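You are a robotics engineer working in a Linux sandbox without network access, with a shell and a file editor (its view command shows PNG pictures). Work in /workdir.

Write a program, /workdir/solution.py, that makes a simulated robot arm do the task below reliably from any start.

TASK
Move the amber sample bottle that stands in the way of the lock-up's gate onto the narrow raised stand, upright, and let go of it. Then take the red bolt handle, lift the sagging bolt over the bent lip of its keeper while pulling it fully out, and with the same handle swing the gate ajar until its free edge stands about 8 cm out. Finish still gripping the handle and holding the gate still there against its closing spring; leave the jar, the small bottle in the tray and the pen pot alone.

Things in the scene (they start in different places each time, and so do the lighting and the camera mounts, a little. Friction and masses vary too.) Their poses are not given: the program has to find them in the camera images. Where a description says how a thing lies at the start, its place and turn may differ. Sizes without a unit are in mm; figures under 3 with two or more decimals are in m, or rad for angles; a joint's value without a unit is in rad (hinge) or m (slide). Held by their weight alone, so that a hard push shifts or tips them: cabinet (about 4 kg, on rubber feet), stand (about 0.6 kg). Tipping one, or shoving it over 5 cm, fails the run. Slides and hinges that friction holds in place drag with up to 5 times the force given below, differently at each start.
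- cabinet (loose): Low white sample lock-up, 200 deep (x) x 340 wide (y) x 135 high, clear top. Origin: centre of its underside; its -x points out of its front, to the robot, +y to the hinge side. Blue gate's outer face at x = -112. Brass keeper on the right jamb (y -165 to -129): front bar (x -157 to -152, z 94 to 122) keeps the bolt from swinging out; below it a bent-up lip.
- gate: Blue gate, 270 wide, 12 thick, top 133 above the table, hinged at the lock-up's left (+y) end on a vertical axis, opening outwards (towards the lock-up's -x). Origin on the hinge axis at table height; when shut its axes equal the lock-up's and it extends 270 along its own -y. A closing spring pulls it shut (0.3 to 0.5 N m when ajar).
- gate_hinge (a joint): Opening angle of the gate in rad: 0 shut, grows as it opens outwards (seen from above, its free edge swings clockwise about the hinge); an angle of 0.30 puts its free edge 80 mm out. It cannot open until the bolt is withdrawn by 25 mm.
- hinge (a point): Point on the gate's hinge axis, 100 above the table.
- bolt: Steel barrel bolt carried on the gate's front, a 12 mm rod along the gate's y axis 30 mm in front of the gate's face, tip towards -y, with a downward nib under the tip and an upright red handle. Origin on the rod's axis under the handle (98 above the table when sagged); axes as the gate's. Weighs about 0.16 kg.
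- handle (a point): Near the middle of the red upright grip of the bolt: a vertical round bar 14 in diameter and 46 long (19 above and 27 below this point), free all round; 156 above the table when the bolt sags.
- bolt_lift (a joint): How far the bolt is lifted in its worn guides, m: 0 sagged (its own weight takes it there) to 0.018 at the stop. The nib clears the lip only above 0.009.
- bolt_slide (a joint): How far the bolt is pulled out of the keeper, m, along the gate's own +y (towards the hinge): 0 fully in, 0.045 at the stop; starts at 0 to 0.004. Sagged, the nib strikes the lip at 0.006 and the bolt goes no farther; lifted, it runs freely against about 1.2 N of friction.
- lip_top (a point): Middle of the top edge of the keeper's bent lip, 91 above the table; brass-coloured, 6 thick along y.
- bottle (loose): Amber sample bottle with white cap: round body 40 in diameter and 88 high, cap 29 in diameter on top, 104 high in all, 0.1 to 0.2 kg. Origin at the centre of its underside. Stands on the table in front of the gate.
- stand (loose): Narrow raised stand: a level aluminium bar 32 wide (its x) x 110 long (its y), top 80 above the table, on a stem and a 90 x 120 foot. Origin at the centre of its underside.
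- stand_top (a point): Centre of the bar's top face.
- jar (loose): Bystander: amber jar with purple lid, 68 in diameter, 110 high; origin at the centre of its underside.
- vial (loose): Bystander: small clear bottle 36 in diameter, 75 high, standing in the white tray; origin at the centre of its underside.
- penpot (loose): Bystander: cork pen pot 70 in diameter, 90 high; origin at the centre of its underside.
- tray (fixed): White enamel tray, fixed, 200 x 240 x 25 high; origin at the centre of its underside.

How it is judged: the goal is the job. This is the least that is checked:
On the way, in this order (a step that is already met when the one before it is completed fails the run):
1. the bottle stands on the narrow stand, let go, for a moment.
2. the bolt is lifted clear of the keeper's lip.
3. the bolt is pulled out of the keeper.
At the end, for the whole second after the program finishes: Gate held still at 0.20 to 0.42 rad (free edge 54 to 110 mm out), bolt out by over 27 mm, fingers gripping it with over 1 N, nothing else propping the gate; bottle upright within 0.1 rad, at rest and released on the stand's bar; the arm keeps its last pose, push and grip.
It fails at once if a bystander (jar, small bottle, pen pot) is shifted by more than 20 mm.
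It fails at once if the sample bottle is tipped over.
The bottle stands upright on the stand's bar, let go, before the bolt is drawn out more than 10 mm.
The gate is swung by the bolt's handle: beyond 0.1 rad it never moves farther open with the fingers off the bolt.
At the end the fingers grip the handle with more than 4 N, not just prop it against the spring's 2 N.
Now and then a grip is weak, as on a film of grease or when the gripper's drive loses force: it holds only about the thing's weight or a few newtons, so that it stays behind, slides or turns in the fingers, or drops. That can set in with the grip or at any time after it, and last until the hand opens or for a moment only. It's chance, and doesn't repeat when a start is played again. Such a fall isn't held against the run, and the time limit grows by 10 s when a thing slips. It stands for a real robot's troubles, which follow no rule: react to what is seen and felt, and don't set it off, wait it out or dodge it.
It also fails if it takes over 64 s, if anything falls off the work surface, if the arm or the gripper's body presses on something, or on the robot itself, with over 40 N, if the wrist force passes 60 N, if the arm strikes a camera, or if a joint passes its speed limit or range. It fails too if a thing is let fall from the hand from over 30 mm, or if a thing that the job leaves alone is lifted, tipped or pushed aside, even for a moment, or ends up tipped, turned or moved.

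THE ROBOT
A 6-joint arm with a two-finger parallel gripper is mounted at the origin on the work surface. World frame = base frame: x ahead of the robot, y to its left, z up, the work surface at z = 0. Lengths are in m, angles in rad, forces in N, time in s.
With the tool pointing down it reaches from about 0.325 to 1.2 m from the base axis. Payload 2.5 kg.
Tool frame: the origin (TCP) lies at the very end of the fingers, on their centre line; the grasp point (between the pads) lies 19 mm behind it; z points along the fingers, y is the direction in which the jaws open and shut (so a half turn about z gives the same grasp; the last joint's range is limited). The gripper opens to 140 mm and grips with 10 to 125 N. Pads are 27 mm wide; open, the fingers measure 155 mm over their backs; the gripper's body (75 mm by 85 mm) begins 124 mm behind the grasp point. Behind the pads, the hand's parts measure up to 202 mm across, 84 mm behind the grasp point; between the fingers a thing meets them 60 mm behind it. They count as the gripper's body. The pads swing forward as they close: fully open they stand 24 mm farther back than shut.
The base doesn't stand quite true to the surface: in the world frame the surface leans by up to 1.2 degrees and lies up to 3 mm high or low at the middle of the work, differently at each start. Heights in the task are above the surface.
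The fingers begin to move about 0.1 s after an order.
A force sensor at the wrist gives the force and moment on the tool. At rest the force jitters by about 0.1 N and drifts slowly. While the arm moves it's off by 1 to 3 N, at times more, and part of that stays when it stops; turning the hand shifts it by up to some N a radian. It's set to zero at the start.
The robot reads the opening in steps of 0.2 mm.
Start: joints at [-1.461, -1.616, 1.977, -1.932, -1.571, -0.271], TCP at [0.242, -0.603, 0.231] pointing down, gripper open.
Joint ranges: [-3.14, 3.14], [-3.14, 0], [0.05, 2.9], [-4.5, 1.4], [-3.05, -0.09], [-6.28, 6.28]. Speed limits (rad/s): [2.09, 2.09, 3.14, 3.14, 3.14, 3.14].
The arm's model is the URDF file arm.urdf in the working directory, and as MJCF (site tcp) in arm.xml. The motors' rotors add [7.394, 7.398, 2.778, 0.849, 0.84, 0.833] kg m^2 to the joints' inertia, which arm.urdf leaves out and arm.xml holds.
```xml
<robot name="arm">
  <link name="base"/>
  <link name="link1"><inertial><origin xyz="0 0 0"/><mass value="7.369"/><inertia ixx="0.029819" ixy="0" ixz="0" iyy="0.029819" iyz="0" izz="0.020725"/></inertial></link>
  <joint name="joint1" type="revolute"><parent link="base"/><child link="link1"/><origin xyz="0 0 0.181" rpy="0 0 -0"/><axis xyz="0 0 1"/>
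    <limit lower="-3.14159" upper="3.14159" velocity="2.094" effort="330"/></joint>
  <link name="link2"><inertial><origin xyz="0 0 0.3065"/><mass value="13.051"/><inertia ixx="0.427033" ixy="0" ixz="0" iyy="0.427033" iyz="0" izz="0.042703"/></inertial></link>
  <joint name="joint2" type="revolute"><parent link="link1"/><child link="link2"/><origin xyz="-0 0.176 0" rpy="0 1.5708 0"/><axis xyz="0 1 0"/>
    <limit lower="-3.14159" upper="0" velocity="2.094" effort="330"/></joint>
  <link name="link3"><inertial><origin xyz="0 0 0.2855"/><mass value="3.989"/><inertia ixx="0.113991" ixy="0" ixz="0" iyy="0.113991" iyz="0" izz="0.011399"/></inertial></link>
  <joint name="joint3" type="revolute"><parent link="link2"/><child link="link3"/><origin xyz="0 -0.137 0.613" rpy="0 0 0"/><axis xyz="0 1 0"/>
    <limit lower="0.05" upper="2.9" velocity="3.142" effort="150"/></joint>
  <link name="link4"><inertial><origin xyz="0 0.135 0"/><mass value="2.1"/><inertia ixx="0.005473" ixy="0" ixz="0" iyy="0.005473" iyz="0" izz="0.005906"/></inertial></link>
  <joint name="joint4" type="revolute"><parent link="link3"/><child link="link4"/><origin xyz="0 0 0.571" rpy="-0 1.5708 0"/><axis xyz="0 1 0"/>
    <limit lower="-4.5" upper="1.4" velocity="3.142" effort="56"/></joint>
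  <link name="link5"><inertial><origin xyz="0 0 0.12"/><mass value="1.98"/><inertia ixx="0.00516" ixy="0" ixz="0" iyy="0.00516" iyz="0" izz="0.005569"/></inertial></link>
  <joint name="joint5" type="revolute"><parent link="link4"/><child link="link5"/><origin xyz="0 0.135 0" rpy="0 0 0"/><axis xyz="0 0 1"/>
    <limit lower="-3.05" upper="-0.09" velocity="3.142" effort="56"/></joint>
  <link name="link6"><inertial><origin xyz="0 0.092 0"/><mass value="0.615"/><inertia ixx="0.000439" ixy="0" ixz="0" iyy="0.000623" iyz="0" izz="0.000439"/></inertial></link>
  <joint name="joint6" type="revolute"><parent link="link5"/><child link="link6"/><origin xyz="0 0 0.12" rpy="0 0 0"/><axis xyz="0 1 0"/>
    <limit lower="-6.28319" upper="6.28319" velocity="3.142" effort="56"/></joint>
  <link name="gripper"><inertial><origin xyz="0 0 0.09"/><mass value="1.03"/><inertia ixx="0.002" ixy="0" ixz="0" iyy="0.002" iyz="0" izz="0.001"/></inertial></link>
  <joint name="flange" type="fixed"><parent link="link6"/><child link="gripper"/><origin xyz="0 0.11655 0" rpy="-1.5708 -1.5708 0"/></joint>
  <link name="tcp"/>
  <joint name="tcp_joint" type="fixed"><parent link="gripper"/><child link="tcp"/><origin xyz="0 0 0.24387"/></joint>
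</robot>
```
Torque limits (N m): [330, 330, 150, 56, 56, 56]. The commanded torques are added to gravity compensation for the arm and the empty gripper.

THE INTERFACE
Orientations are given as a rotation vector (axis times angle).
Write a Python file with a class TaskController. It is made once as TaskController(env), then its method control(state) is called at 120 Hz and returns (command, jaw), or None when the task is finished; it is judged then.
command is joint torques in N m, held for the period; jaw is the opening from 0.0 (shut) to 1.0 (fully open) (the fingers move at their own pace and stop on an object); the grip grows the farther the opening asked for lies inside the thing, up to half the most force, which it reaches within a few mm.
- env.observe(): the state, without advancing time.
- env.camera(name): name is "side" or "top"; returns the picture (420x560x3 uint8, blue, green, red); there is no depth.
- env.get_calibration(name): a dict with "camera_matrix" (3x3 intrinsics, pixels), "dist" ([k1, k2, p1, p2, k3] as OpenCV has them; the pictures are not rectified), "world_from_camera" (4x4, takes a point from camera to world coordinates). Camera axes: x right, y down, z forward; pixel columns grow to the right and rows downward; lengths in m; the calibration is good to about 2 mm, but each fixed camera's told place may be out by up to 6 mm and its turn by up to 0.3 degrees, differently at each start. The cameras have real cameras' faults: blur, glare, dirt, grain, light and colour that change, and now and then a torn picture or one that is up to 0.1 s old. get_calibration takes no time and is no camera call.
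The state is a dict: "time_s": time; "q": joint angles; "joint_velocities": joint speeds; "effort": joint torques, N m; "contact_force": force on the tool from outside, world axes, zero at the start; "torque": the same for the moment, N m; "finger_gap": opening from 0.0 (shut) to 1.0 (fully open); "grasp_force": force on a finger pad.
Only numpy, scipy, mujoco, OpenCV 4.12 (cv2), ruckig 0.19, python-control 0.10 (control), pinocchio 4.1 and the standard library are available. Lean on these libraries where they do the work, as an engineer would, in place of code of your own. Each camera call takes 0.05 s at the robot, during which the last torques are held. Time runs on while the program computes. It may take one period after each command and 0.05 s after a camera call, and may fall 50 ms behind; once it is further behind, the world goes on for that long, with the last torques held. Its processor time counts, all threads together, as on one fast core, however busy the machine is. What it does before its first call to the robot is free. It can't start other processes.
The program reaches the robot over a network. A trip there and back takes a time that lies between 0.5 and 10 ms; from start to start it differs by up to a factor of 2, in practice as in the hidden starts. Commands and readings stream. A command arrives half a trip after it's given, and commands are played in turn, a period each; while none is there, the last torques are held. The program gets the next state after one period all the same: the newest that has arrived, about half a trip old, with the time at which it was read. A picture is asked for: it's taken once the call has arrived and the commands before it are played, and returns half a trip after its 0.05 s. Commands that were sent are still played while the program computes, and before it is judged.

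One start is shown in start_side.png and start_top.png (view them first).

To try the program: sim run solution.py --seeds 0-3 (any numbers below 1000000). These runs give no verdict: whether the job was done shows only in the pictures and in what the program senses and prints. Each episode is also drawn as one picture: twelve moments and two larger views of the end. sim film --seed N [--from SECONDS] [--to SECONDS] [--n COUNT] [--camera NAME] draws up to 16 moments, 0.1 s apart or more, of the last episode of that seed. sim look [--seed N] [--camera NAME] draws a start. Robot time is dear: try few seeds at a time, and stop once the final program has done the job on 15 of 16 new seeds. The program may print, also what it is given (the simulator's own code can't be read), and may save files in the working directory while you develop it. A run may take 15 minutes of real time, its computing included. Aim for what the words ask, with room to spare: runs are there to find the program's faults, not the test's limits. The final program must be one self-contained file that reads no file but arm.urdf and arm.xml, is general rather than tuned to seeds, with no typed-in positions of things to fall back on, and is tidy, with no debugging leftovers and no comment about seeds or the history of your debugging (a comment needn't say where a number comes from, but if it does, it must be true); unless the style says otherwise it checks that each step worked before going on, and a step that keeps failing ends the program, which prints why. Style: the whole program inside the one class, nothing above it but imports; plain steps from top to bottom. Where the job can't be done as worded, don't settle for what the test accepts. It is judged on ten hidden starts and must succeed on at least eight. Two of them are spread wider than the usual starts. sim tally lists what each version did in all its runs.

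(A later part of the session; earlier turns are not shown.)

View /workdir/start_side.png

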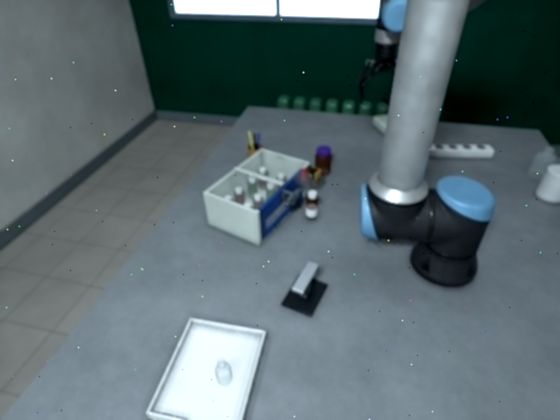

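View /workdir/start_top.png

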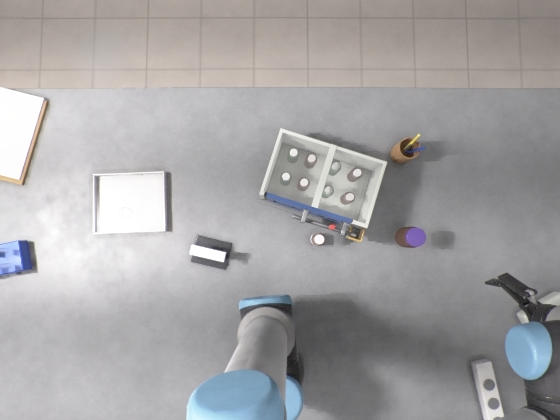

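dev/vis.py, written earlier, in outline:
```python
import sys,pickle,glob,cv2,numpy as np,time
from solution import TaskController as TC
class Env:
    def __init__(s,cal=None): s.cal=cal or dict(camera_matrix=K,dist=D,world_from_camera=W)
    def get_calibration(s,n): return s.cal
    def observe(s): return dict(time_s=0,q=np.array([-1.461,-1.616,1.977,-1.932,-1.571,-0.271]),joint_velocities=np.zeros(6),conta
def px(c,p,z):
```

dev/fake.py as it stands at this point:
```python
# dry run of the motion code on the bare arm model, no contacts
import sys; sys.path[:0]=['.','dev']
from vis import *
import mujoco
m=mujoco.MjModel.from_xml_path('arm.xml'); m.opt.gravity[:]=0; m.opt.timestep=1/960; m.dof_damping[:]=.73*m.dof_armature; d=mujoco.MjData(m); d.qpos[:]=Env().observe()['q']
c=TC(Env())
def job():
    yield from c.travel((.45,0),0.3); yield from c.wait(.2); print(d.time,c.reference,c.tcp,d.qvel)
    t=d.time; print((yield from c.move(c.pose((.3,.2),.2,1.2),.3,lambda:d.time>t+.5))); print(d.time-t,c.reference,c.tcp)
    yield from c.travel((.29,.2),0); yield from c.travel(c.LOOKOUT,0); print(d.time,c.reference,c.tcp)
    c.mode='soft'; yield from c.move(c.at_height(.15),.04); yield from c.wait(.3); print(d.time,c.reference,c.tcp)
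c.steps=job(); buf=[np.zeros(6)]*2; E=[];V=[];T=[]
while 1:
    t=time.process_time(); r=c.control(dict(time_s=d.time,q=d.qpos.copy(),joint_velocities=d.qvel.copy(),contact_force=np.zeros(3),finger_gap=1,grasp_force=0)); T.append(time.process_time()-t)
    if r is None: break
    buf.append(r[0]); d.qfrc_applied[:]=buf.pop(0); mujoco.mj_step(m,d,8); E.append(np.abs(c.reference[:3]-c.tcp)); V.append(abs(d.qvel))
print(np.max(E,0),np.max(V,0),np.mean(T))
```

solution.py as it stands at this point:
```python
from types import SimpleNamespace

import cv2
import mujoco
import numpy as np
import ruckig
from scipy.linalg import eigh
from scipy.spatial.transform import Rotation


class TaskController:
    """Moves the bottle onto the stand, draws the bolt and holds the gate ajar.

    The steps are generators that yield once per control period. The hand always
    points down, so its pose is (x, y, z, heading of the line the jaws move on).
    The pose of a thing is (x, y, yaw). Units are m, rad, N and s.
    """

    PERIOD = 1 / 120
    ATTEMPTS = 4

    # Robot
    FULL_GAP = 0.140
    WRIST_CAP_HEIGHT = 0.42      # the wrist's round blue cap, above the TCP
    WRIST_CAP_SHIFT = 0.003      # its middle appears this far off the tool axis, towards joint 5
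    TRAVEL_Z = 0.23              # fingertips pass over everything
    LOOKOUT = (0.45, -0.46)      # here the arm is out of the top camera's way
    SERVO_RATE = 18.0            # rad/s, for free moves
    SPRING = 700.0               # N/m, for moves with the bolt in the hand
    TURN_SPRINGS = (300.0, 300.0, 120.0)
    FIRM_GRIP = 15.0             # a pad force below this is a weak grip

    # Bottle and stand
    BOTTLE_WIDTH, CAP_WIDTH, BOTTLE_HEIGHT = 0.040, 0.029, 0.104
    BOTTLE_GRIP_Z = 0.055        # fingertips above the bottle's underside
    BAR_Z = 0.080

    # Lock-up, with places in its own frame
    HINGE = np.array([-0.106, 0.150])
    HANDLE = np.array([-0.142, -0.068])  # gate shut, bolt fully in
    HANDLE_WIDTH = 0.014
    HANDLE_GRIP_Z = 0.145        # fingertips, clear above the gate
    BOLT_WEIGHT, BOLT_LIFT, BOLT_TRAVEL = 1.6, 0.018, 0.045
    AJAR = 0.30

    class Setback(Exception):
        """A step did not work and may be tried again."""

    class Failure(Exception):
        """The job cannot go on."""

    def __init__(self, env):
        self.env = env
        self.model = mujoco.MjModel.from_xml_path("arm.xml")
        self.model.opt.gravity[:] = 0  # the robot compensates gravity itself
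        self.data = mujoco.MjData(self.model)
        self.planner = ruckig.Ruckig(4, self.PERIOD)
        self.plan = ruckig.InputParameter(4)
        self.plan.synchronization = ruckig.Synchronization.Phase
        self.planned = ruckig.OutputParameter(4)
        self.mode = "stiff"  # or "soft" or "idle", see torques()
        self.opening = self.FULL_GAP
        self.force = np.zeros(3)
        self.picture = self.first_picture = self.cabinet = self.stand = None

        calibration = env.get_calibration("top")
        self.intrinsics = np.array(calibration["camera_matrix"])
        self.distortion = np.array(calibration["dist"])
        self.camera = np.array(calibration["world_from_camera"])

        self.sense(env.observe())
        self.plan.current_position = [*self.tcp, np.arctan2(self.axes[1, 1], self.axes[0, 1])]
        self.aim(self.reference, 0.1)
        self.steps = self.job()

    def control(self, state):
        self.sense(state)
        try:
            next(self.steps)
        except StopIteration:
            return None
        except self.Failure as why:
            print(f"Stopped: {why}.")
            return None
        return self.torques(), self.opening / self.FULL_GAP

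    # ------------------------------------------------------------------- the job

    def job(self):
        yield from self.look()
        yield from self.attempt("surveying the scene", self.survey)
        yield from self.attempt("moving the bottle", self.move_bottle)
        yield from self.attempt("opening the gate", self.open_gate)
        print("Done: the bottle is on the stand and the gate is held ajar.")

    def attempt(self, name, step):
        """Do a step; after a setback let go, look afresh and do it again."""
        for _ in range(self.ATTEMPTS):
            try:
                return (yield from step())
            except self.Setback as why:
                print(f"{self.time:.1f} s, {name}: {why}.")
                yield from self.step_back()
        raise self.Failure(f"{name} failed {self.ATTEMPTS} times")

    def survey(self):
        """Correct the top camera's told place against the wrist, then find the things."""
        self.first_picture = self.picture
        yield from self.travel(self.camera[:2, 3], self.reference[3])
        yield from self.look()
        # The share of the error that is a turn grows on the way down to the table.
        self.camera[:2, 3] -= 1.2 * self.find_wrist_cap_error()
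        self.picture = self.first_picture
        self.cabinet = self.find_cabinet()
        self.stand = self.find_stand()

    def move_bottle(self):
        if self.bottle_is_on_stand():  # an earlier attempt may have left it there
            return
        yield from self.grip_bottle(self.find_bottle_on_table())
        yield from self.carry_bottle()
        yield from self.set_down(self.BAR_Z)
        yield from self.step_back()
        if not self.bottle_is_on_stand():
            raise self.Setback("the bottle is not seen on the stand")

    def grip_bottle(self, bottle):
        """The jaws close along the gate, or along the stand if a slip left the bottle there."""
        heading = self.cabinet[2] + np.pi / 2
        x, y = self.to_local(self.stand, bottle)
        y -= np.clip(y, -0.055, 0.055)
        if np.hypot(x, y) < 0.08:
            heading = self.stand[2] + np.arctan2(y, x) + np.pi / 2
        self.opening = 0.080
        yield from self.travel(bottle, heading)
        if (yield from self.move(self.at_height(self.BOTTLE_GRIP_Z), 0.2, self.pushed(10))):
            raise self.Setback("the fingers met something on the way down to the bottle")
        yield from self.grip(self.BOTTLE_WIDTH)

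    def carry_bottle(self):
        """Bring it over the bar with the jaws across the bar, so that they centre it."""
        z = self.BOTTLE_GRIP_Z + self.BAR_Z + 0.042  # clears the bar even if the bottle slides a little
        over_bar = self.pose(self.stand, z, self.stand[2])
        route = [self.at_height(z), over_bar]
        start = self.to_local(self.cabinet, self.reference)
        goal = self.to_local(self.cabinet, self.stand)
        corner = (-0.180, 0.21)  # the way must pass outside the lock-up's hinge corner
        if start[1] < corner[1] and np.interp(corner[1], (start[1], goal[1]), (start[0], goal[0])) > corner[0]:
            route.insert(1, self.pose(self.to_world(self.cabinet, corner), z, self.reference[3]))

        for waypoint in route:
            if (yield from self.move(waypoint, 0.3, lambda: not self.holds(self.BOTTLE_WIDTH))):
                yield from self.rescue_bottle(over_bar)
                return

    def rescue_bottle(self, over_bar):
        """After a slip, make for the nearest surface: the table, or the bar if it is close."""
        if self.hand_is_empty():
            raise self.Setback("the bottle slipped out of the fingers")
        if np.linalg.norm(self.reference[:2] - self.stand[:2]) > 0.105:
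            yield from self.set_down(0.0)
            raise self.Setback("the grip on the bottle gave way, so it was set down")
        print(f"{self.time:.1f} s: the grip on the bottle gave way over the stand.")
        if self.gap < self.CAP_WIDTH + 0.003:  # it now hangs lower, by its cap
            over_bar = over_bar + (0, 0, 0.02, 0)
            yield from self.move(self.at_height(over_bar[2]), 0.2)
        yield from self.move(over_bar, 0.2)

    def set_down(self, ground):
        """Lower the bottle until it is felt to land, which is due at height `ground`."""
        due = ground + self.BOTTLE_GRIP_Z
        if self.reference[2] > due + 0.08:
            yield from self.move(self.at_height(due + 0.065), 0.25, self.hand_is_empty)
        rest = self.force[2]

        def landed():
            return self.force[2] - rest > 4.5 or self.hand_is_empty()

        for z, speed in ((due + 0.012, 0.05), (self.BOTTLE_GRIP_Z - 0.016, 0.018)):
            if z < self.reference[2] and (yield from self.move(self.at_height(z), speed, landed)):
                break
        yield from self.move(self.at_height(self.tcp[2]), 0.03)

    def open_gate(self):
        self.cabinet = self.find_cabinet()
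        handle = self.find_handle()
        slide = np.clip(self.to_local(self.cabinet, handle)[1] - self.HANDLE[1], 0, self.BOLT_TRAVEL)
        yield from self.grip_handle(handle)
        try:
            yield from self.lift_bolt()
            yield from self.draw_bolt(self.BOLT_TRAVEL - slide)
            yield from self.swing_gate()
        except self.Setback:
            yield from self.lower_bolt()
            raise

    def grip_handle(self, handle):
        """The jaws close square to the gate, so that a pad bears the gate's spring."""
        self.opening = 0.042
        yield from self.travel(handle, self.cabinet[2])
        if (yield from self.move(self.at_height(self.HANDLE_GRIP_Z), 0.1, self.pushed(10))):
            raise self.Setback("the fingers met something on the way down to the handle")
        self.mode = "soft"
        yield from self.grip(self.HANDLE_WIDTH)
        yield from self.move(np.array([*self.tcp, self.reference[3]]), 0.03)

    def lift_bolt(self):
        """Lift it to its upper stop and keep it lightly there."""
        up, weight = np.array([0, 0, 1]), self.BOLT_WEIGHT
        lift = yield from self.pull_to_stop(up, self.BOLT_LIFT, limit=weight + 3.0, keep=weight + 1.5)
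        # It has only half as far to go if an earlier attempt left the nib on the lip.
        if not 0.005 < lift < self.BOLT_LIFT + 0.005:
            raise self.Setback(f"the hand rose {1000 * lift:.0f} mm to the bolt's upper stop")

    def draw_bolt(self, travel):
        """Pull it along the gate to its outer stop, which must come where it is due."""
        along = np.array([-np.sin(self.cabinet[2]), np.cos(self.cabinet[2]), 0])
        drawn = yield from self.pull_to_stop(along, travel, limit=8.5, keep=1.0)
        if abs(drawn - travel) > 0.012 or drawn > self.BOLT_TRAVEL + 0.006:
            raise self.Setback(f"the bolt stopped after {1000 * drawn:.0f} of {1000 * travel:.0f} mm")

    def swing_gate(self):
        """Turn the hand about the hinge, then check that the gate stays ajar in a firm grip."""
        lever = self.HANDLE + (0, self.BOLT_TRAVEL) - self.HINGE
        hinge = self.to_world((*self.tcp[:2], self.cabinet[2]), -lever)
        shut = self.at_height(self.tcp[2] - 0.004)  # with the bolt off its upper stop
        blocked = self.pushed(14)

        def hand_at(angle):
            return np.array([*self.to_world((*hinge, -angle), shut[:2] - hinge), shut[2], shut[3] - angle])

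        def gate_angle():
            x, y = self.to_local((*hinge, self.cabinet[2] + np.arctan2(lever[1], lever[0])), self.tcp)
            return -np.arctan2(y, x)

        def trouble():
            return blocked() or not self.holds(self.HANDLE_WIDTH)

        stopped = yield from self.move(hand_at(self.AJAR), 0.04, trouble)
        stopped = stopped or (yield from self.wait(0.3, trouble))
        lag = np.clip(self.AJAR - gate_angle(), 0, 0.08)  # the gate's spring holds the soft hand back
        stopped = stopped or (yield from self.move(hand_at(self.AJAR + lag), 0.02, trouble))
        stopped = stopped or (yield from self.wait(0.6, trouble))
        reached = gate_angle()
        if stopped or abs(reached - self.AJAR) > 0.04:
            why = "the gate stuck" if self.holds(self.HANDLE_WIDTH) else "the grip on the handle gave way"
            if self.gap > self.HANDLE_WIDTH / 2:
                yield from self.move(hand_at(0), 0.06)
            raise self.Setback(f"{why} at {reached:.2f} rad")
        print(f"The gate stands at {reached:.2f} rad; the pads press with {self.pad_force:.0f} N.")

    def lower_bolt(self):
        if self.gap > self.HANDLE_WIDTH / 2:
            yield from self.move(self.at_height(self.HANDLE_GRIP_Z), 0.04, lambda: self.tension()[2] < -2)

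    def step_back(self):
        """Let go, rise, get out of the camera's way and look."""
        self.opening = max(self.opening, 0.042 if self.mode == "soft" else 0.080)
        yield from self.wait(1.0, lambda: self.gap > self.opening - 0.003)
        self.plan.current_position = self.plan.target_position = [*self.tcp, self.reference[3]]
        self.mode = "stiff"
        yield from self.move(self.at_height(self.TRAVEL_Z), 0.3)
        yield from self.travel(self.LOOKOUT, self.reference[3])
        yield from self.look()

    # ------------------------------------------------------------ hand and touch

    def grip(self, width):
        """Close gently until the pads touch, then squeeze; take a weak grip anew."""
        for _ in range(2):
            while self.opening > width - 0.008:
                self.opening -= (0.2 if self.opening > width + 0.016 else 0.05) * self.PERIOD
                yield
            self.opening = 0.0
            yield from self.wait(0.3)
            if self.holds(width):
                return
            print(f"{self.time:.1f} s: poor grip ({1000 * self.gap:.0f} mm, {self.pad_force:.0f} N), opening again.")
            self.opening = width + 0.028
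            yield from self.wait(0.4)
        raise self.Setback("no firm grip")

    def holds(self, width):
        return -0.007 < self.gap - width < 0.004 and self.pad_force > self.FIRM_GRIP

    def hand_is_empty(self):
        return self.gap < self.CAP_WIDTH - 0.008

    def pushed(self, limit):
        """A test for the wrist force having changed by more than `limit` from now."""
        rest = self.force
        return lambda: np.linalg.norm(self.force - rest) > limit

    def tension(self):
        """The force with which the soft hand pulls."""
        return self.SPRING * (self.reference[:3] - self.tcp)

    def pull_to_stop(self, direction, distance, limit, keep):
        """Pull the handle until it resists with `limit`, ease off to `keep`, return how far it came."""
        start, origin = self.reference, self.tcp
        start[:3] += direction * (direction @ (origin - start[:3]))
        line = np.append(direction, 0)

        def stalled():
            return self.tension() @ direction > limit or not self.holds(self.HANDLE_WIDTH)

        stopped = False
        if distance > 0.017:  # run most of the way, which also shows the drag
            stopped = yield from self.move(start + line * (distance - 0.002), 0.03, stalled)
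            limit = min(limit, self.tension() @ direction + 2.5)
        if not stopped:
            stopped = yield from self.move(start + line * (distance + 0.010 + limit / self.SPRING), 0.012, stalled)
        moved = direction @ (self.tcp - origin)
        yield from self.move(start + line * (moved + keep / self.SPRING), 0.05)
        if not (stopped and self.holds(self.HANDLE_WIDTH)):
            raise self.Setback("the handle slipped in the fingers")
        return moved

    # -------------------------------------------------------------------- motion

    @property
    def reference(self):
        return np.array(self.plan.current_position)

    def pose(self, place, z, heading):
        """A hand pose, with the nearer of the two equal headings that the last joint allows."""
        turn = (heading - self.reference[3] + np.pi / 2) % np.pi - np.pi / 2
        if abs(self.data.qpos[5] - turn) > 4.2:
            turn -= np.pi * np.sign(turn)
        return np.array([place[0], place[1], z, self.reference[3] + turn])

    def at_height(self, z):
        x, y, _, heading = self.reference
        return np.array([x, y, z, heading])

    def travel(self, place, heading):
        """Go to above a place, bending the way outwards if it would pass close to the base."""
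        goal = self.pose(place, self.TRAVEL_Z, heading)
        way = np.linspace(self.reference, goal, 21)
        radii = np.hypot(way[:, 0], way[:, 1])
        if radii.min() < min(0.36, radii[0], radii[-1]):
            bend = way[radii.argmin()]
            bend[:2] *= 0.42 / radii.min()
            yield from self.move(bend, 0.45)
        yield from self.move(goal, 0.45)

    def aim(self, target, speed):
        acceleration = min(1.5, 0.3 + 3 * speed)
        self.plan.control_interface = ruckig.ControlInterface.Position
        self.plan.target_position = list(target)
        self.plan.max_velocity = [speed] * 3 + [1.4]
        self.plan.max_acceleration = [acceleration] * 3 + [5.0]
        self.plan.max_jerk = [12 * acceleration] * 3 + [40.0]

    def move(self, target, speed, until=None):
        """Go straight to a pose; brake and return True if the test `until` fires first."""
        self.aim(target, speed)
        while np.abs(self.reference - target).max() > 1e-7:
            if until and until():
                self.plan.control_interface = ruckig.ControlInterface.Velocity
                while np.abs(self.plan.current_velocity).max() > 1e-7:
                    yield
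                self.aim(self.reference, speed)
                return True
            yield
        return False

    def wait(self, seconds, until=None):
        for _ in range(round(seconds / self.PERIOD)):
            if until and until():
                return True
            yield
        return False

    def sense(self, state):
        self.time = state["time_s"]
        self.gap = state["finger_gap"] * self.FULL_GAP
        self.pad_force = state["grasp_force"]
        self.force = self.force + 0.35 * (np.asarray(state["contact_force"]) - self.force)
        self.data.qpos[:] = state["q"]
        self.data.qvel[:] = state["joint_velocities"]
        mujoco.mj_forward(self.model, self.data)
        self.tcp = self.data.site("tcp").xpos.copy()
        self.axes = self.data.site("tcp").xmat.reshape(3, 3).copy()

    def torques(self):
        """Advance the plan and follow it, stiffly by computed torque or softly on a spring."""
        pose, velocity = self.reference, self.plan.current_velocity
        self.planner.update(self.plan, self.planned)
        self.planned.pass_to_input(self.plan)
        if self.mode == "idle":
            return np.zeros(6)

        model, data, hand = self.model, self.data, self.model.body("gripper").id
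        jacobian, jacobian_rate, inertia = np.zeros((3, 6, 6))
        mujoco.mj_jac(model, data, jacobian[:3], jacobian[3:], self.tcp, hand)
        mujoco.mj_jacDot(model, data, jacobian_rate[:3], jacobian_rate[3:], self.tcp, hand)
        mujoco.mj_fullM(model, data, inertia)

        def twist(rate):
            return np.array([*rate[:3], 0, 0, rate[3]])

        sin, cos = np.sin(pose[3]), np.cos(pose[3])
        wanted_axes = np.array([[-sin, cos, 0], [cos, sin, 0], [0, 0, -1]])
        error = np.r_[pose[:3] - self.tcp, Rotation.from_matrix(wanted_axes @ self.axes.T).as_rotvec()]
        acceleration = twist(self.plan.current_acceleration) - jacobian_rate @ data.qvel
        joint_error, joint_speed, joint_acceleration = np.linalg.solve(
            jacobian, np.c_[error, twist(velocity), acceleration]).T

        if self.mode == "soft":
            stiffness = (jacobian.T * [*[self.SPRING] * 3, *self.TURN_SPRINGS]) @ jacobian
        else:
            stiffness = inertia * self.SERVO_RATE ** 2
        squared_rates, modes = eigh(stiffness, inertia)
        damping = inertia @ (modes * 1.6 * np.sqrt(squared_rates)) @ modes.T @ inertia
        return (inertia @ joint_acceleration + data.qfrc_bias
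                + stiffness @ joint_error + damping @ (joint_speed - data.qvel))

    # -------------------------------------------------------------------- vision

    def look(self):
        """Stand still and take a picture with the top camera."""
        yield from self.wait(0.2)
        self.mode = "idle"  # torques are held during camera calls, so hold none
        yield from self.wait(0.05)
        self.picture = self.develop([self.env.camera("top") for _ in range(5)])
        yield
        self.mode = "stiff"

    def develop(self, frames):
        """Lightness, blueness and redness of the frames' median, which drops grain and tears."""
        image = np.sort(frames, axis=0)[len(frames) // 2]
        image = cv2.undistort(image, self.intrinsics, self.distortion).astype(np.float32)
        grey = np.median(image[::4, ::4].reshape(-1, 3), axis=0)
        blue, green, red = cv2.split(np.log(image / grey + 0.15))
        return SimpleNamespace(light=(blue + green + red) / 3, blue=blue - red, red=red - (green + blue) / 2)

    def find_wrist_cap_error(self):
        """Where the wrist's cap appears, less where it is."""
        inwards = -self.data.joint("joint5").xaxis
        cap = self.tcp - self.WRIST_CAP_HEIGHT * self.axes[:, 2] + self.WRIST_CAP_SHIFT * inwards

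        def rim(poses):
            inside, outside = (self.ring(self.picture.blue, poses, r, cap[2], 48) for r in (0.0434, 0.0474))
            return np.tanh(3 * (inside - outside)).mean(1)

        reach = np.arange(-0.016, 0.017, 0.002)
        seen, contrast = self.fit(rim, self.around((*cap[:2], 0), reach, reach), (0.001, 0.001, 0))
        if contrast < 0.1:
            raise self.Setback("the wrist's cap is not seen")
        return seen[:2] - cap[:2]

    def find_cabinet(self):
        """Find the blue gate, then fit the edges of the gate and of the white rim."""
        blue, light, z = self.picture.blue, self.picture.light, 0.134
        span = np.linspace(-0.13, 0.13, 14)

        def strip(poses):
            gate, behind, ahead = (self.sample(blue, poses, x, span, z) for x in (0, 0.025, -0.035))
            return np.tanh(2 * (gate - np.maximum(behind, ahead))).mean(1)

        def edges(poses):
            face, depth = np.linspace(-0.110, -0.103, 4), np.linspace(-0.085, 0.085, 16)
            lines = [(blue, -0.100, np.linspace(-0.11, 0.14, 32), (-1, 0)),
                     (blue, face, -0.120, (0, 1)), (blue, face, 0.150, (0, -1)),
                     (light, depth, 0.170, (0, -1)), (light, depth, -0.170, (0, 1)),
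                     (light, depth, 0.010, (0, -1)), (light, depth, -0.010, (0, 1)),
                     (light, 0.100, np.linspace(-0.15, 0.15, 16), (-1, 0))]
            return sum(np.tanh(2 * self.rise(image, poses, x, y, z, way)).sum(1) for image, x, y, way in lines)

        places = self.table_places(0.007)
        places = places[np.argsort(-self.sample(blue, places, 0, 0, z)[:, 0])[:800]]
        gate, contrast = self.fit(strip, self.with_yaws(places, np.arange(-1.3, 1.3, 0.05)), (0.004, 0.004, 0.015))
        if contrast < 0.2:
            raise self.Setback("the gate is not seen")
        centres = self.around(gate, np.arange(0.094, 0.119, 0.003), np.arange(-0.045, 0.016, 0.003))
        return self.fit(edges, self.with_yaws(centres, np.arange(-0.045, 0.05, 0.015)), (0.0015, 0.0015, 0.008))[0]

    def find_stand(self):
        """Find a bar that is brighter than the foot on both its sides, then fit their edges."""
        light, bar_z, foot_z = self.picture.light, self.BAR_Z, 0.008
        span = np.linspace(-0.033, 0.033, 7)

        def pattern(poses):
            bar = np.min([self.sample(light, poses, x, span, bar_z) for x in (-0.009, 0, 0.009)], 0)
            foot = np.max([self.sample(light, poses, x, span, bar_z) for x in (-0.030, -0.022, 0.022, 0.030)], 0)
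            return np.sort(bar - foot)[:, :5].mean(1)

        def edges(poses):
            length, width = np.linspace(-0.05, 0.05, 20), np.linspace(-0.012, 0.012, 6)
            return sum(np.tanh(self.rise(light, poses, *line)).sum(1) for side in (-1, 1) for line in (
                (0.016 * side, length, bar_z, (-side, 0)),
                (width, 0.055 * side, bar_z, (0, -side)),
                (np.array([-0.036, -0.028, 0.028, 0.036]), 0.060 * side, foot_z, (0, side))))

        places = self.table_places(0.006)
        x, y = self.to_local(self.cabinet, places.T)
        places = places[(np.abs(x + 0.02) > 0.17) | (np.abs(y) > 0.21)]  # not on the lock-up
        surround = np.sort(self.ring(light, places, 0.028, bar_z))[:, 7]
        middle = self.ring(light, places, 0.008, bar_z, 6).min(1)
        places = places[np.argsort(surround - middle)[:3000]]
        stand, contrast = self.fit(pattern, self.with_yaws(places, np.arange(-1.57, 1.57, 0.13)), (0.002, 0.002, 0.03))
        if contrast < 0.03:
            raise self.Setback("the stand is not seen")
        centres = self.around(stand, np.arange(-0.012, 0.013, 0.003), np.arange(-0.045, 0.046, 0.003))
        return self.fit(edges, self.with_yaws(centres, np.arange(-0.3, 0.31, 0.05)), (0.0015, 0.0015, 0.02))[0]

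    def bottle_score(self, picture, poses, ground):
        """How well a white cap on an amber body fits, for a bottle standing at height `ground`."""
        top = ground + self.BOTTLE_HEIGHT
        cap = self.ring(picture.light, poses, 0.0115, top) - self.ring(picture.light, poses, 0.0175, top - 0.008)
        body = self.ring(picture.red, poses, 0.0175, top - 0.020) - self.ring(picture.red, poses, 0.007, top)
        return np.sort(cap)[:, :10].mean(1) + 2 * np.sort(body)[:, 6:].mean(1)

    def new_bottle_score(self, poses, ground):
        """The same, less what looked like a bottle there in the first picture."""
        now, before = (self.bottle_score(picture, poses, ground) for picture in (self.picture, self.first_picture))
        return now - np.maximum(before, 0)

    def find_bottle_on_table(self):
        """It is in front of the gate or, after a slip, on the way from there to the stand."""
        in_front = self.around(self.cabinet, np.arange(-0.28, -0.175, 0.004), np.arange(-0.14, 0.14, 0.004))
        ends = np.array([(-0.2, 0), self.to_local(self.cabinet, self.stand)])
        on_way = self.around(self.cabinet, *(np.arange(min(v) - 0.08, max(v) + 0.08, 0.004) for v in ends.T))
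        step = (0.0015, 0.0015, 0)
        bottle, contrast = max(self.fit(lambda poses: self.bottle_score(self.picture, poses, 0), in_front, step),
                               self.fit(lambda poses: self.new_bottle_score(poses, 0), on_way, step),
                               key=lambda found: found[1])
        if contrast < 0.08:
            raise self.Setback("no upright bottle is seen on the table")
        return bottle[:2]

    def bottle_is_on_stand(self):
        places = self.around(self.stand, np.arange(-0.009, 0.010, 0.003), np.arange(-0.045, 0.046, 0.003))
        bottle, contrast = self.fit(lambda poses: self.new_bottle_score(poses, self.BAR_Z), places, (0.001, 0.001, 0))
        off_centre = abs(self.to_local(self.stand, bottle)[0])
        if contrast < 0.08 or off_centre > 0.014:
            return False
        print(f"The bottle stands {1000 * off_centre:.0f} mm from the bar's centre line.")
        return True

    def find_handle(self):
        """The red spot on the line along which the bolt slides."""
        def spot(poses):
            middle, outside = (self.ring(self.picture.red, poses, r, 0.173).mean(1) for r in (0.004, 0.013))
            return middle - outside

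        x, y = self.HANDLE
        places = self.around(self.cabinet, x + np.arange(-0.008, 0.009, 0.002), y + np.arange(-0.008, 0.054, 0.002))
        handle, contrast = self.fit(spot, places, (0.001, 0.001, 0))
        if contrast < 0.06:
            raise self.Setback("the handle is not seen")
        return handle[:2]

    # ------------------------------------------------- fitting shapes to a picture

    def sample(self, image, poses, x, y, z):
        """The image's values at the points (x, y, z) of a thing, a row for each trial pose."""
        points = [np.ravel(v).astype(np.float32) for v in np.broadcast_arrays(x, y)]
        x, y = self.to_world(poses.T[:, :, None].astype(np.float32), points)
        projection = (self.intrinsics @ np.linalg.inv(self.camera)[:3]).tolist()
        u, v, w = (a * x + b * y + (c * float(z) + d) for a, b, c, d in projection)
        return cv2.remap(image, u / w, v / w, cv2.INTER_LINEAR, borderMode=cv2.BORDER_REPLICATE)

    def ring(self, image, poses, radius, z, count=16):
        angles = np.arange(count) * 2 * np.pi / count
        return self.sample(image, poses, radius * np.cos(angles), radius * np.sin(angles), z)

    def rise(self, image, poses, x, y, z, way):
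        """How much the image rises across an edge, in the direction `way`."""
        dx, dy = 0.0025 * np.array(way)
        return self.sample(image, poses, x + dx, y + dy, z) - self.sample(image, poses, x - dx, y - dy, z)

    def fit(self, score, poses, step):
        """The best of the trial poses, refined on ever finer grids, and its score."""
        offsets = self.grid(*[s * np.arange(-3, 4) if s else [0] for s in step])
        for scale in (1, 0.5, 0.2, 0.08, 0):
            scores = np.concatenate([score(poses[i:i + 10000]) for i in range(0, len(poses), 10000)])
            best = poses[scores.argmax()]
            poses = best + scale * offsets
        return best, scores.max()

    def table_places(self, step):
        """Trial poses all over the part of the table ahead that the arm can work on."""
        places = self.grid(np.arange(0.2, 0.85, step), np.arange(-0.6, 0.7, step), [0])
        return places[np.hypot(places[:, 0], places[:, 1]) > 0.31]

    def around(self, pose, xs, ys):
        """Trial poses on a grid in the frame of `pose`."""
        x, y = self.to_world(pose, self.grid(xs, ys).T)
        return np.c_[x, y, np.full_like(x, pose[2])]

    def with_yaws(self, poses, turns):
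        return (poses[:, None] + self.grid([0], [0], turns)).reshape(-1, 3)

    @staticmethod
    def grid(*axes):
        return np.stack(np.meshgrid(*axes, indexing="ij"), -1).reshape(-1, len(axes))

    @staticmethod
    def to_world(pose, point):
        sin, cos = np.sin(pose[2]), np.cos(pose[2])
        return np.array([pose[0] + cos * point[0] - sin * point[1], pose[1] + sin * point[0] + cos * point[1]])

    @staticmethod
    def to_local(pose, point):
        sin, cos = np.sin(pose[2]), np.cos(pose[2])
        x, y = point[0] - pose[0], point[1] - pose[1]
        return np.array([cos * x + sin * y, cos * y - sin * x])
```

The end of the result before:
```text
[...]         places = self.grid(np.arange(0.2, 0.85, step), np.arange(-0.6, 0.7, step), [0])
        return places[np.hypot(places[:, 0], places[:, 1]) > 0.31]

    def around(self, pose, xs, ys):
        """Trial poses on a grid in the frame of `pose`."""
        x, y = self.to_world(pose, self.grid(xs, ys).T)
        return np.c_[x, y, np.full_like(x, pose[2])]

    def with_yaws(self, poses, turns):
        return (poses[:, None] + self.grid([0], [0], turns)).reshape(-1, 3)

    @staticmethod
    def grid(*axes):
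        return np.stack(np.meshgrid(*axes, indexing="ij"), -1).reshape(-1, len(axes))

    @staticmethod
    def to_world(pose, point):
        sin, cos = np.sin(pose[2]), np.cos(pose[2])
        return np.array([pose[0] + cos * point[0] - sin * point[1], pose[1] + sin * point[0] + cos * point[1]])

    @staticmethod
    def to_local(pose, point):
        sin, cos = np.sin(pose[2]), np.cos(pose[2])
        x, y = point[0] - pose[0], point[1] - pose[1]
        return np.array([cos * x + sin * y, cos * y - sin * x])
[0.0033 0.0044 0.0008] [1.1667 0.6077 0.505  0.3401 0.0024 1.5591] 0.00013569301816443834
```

```bash
cd /workdir; cat > /tmp/edit.py <<'E'
s=open('solution.py').read()
def rep(a,b):
    global s
    assert s.count(a)==1,a
    s=s.replace(a,b)
rep('''        bottle, contrast = max(self.fit(lambda poses: self.bottle_score(self.picture, poses, 0), in_front, step),
                               self.fit(lambda poses: self.new_bottle_score(poses, 0), on_way, step),
                               key=lambda found: found[1])
        if contrast < 0.08:
''','''        bottle, contrast = self.fit(lambda poses: self.bottle_score(self.picture, poses, 0), in_front, step)
        stray, stray_contrast = self.fit(lambda poses: self.new_bottle_score(poses, 0), on_way, step)
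        if stray_contrast > max(contrast, 0.15):
            return stray[:2]
        if contrast < 0.08:
''')
rep("    TURN_SPRINGS = (300.0, 300.0, 120.0)\n","    TURN_SPRINGS = (300.0, 300.0, 120.0)  # N m/rad about x, y and z, likewise\n")
open('solution.py','w').write(s)
E
python /tmp/edit.py; cat > dev/fuzz.py <<'E'
import sys; sys.path[:0]=['.','dev']
from vis import *
rng=np.random.default_rng(1); c=TC(Env()); c.mode='idle'; worst=0; mx=0
for k in range(6000):
    a=c.reference; d=rng.normal(size=4)*10**rng.uniform(-6,-.8)*(rng.random(4)<.6)*[1,1,1,5]; b=a+d
    n=[0]; stop=rng.integers(0,80) if rng.random()<.5 else 10**9; v=rng.choice([.012,.018,.03,.05,.2,.3,.45]); v=max(v,np.abs(d[:3]).max()/1.5)
    for _ in c.move(b,v,lambda:n[0]>=stop):
        c.torques(); n[0]+=1; assert n[0]<3000
        u=np.clip((c.reference-a)@d/(d@d),0,1); worst=max(worst,np.linalg.norm((c.reference-a-u*d)[:3]))
    if rng.random()<.3: c.torques()
print('largest departure from the straight line, mm',worst*1000)
E
python dev/fuzz.py && sim run solution.py --seeds 1000-1007
```

```text
Traceback (most recent call last):
  File "/workdir/dev/fuzz.py", line 10, in <module>
    if rng.random()<.3: c.torques()
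                        ~~~~~~~~~^^
  File "/workdir/solution.py", line 389, in torques
    self.planner.update(self.plan, self.planned)
    ~~~~~~~~~~~~~~~~~~~^^^^^^^^^^^^^^^^^^^^^^^^^
ruckig.RuckigError: 
[ruckig] error in step 2 in dof: 3 for t sync: 0.000000 input: 
inp.synchronization = Synchronization.Phase
inp.current_position = [1.164675424143872, 0.4917038223730638, -0.06585200293371762, -8.552996099193136]
inp.current_velocity = [2.170698888003968e-17, 1.823754192808606e-17, -6.938893903907228e-18, 9.420770838739126e-17]
inp.current_acceleration = [1.110223024625157e-16, 1.110223024625157e-16, 0, -8.326672684688674e-16]
inp.target_position = [1.164675424143872, 0.4917038223730638, -0.06585200293371762, -8.552996099193136]
inp.target_velocity = [0, 0, 0, 0]
inp.target_acceleration = [0, 0, 0, 0]
inp.max_velocity = [0.2, 0.2, 0.2, 1.4]
inp.max_acceleration = [0.9000000000000001, 0.9000000000000001, 0.9000000000000001, 5]
inp.max_jerk = [10.8, 10.8, 10.8, 40]
inp.max_position = [inf, inf, inf, inf]
inp.min_position = [-inf, -inf, -inf, -inf]
```

```bash
cd /workdir; cat > /tmp/edit.py <<'E'
s=open('solution.py').read()
def rep(a,b):
    global s
    assert s.count(a)==1,a
    s=s.replace(a,b)
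a=s.index("    def aim("); b=s.index("    def wait(")
s=s[:a]+'''    def rest_at(self, pose):
        """Put the plan exactly at rest; the planner cannot start from rounding residue."""
        self.plan.control_interface = ruckig.ControlInterface.Position
        self.plan.current_position = self.plan.target_position = list(pose)
        self.plan.current_velocity = self.plan.current_acceleration = [0.0] * 4

    def set_speed(self, speed):
        acceleration = min(1.5, 0.3 + 3 * speed)
        self.plan.max_velocity = [speed] * 3 + [1.4]
        self.plan.max_acceleration = [acceleration] * 3 + [5.0]
        self.plan.max_jerk = [12 * acceleration] * 3 + [40.0]

    def move(self, target, speed, until=None):
        """Go straight to a pose; brake and return True if the test `until` fires first."""
        target = self.reference + np.round(target - self.reference, 5)
        self.plan.target_position = list(target)
        self.set_speed(speed)
        while np.abs(self.reference - target).max() > 1e-7:
            if until and until():
                self.plan.control_interface = ruckig.ControlInterface.Velocity
                while np.abs(self.plan.current_velocity).max() > 1e-7:
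                    yield
                self.rest_at(self.reference)
                return True
            yield
        self.rest_at(target)
        return False

'''+s[b:]
rep('''        self.plan.current_position = [*self.tcp, np.arctan2(self.axes[1, 1], self.axes[0, 1])]
        self.aim(self.reference, 0.1)
''','''        self.rest_at([*self.tcp, np.arctan2(self.axes[1, 1], self.axes[0, 1])])
        self.set_speed(0.1)
''')
rep("self.plan.current_position = self.plan.target_position = [*self.tcp, self.reference[3]]","self.rest_at([*self.tcp, self.reference[3]])")
open('solution.py','w').write(s)
s=open('dev/fuzz.py').read()
rep("range(6000)","range(40000)")
rep("b=a+d\n","d+=rng.normal(size=4)*10**rng.uniform(-17,-4,4)*(rng.random(4)<.5)+1e-30; b=a+d\n")
rep("if rng.random()<.3: c.torques()","if rng.random()<.3: c.torques()\n    if k%20==0: c.rest_at(rng.uniform(-1,1,4)*[1,1,.3,5])")
open('dev/fuzz.py','w').write(s)
E
python /tmp/edit.py; time python dev/fuzz.py && python dev/fake.py | tail -1
```

```text
largest departure from the straight line, mm 21.070480841055183
[0.0033 0.0044 0.0008] [1.1667 0.6077 0.505  0.3401 0.0024 1.6288] 0.00013324744933078644

real	0m17.216s
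user	0m17.770s
sys	0m0.031s
```

```bash
cd /workdir; cat > /tmp/edit.py <<'E'
s=open('solution.py').read()
def rep(a,b):
    global s
    assert s.count(a)==1,a
    s=s.replace(a,b)
a=s.index("    def rest_at("); b=s.index("    def wait(")
s=s[:a]+'''    def move(self, target, speed, until=None):
        """Go straight to a pose; brake and return True if the test `until` fires first."""
        start, way = self.reference, target - self.reference
        length = max(np.linalg.norm(way[:3]), abs(way[3]) * speed / self.TURN_SPEED)
        if length < 1e-5:
            return False
        acceleration = min(1.5, 0.3 + 3 * speed)
        planner, plan, step = ruckig.Ruckig(1, self.PERIOD), ruckig.InputParameter(1), ruckig.OutputParameter(1)
        plan.current_position, plan.target_position = [0.0], [length]
        plan.max_velocity, plan.max_acceleration, plan.max_jerk = [speed], [acceleration], [12 * acceleration]
        stopped = False
        while planner.update(plan, step) == ruckig.Result.Working:
            step.pass_to_input(plan)
            self.reference = start + way * step.new_position[0] / length
            self.velocity = way * step.new_velocity[0] / length
            self.acceleration = way * step.new_acceleration[0] / length
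            yield
            if not stopped and until and until():
                stopped = True
                plan.control_interface = ruckig.ControlInterface.Velocity
        self.velocity = self.acceleration = np.zeros(4)
        return stopped

'''+s[b:]
rep('''        self.planner = ruckig.Ruckig(4, self.PERIOD)
        self.plan = ruckig.InputParameter(4)
        self.plan.synchronization = ruckig.Synchronization.Phase
        self.planned = ruckig.OutputParameter(4)
''','')
rep('''        self.rest_at([*self.tcp, np.arctan2(self.axes[1, 1], self.axes[0, 1])])
        self.set_speed(0.1)
''','''        self.reference = np.append(self.tcp, np.arctan2(self.axes[1, 1], self.axes[0, 1]))
        self.velocity = self.acceleration = np.zeros(4)
''')
rep("self.rest_at([*self.tcp, self.reference[3]])","self.reference = np.append(self.tcp, self.reference[3])")
rep("np.array([*self.tcp, self.reference[3]])","np.append(self.tcp, self.reference[3])")
rep('''    @property
    def reference(self):
        return np.array(self.plan.current_position)

''','')
rep("start, origin = self.reference, self.tcp","start, origin = self.reference.copy(), self.tcp")
rep('''        """Advance the plan and follow it, stiffly by computed torque or softly on a spring."""
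        pose, velocity = self.reference, self.plan.current_velocity
        self.planner.update(self.plan, self.planned)
        self.planned.pass_to_input(self.plan)
''','''        """Follow the reference, stiffly by computed torque or softly on a spring."""
''')
rep('''        sin, cos = np.sin(pose[3]), np.cos(pose[3])
''','''        pose = self.reference - self.velocity * self.PERIOD  # the readings are about a period old
        sin, cos = np.sin(pose[3]), np.cos(pose[3])
''')
rep("twist(self.plan.current_acceleration)","twist(self.acceleration)")
rep("twist(velocity)","twist(self.velocity - self.acceleration * self.PERIOD)")
rep("    SERVO_RATE =","    TURN_SPEED = 1.4             # rad/s\n    SERVO_RATE =")
open('solution.py','w').write(s)
s=open('dev/fuzz.py').read()
rep("c.rest_at(rng.uniform(-1,1,4)*[1,1,.3,5])","c.reference=rng.uniform(-1,1,4)*[1,1,.3,5]")
rep("c.torques(); n[0]+=1","assert np.abs(c.acceleration[:3]).max()<1.51; n[0]+=1")
rep("    if rng.random()<.3: c.torques()","    if stop>1e8: mx=max(mx,np.abs(c.reference-b)[:3].max())")
s+="print('end error mm',mx*1000)\n"
open('dev/fuzz.py','w').write(s)
E
python /tmp/edit.py; python dev/fuzz.py && python dev/fake.py; grep -n "plan" solution.py
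```

```text
largest departure from the straight line, mm 4.631528023867912e-13
end error mm 0.009952417297287575
1.9999999999999665 [ 0.45   -0.      0.23   -2.8416] [ 0.45 -0.    0.23] [ 0.0005  0.0001 -0.0001 -0.0001 -0.      0.0006]
True
0.8333333333332862 [ 0.3592  0.1211  0.2118 -2.2965] [0.3594 0.1208 0.2119]
6.166666666666397 [ 0.45   -0.46    0.23   -3.1416] [ 0.45   -0.4595  0.23  ]
8.641666666666802 [ 0.45   -0.46    0.15   -3.1416] [ 0.4499 -0.4599  0.1502]
[0.0029 0.0044 0.0008] [1.1037 0.5815 0.4828 0.295  0.0027 1.8207] 0.00013236982080924608
347:        planner, plan, step = ruckig.Ruckig(1, self.PERIOD), ruckig.InputParameter(1), ruckig.OutputParameter(1)
348:        plan.current_position, plan.target_position = [0.0], [length]
349:        plan.max_velocity, plan.max_acceleration, plan.max_jerk = [speed], [acceleration], [12 * acceleration]
351:        while planner.update(plan, step) == ruckig.Result.Working:
352:            step.pass_to_input(plan)
359:                plan.control_interface = ruckig.ControlInterface.Velocity
```

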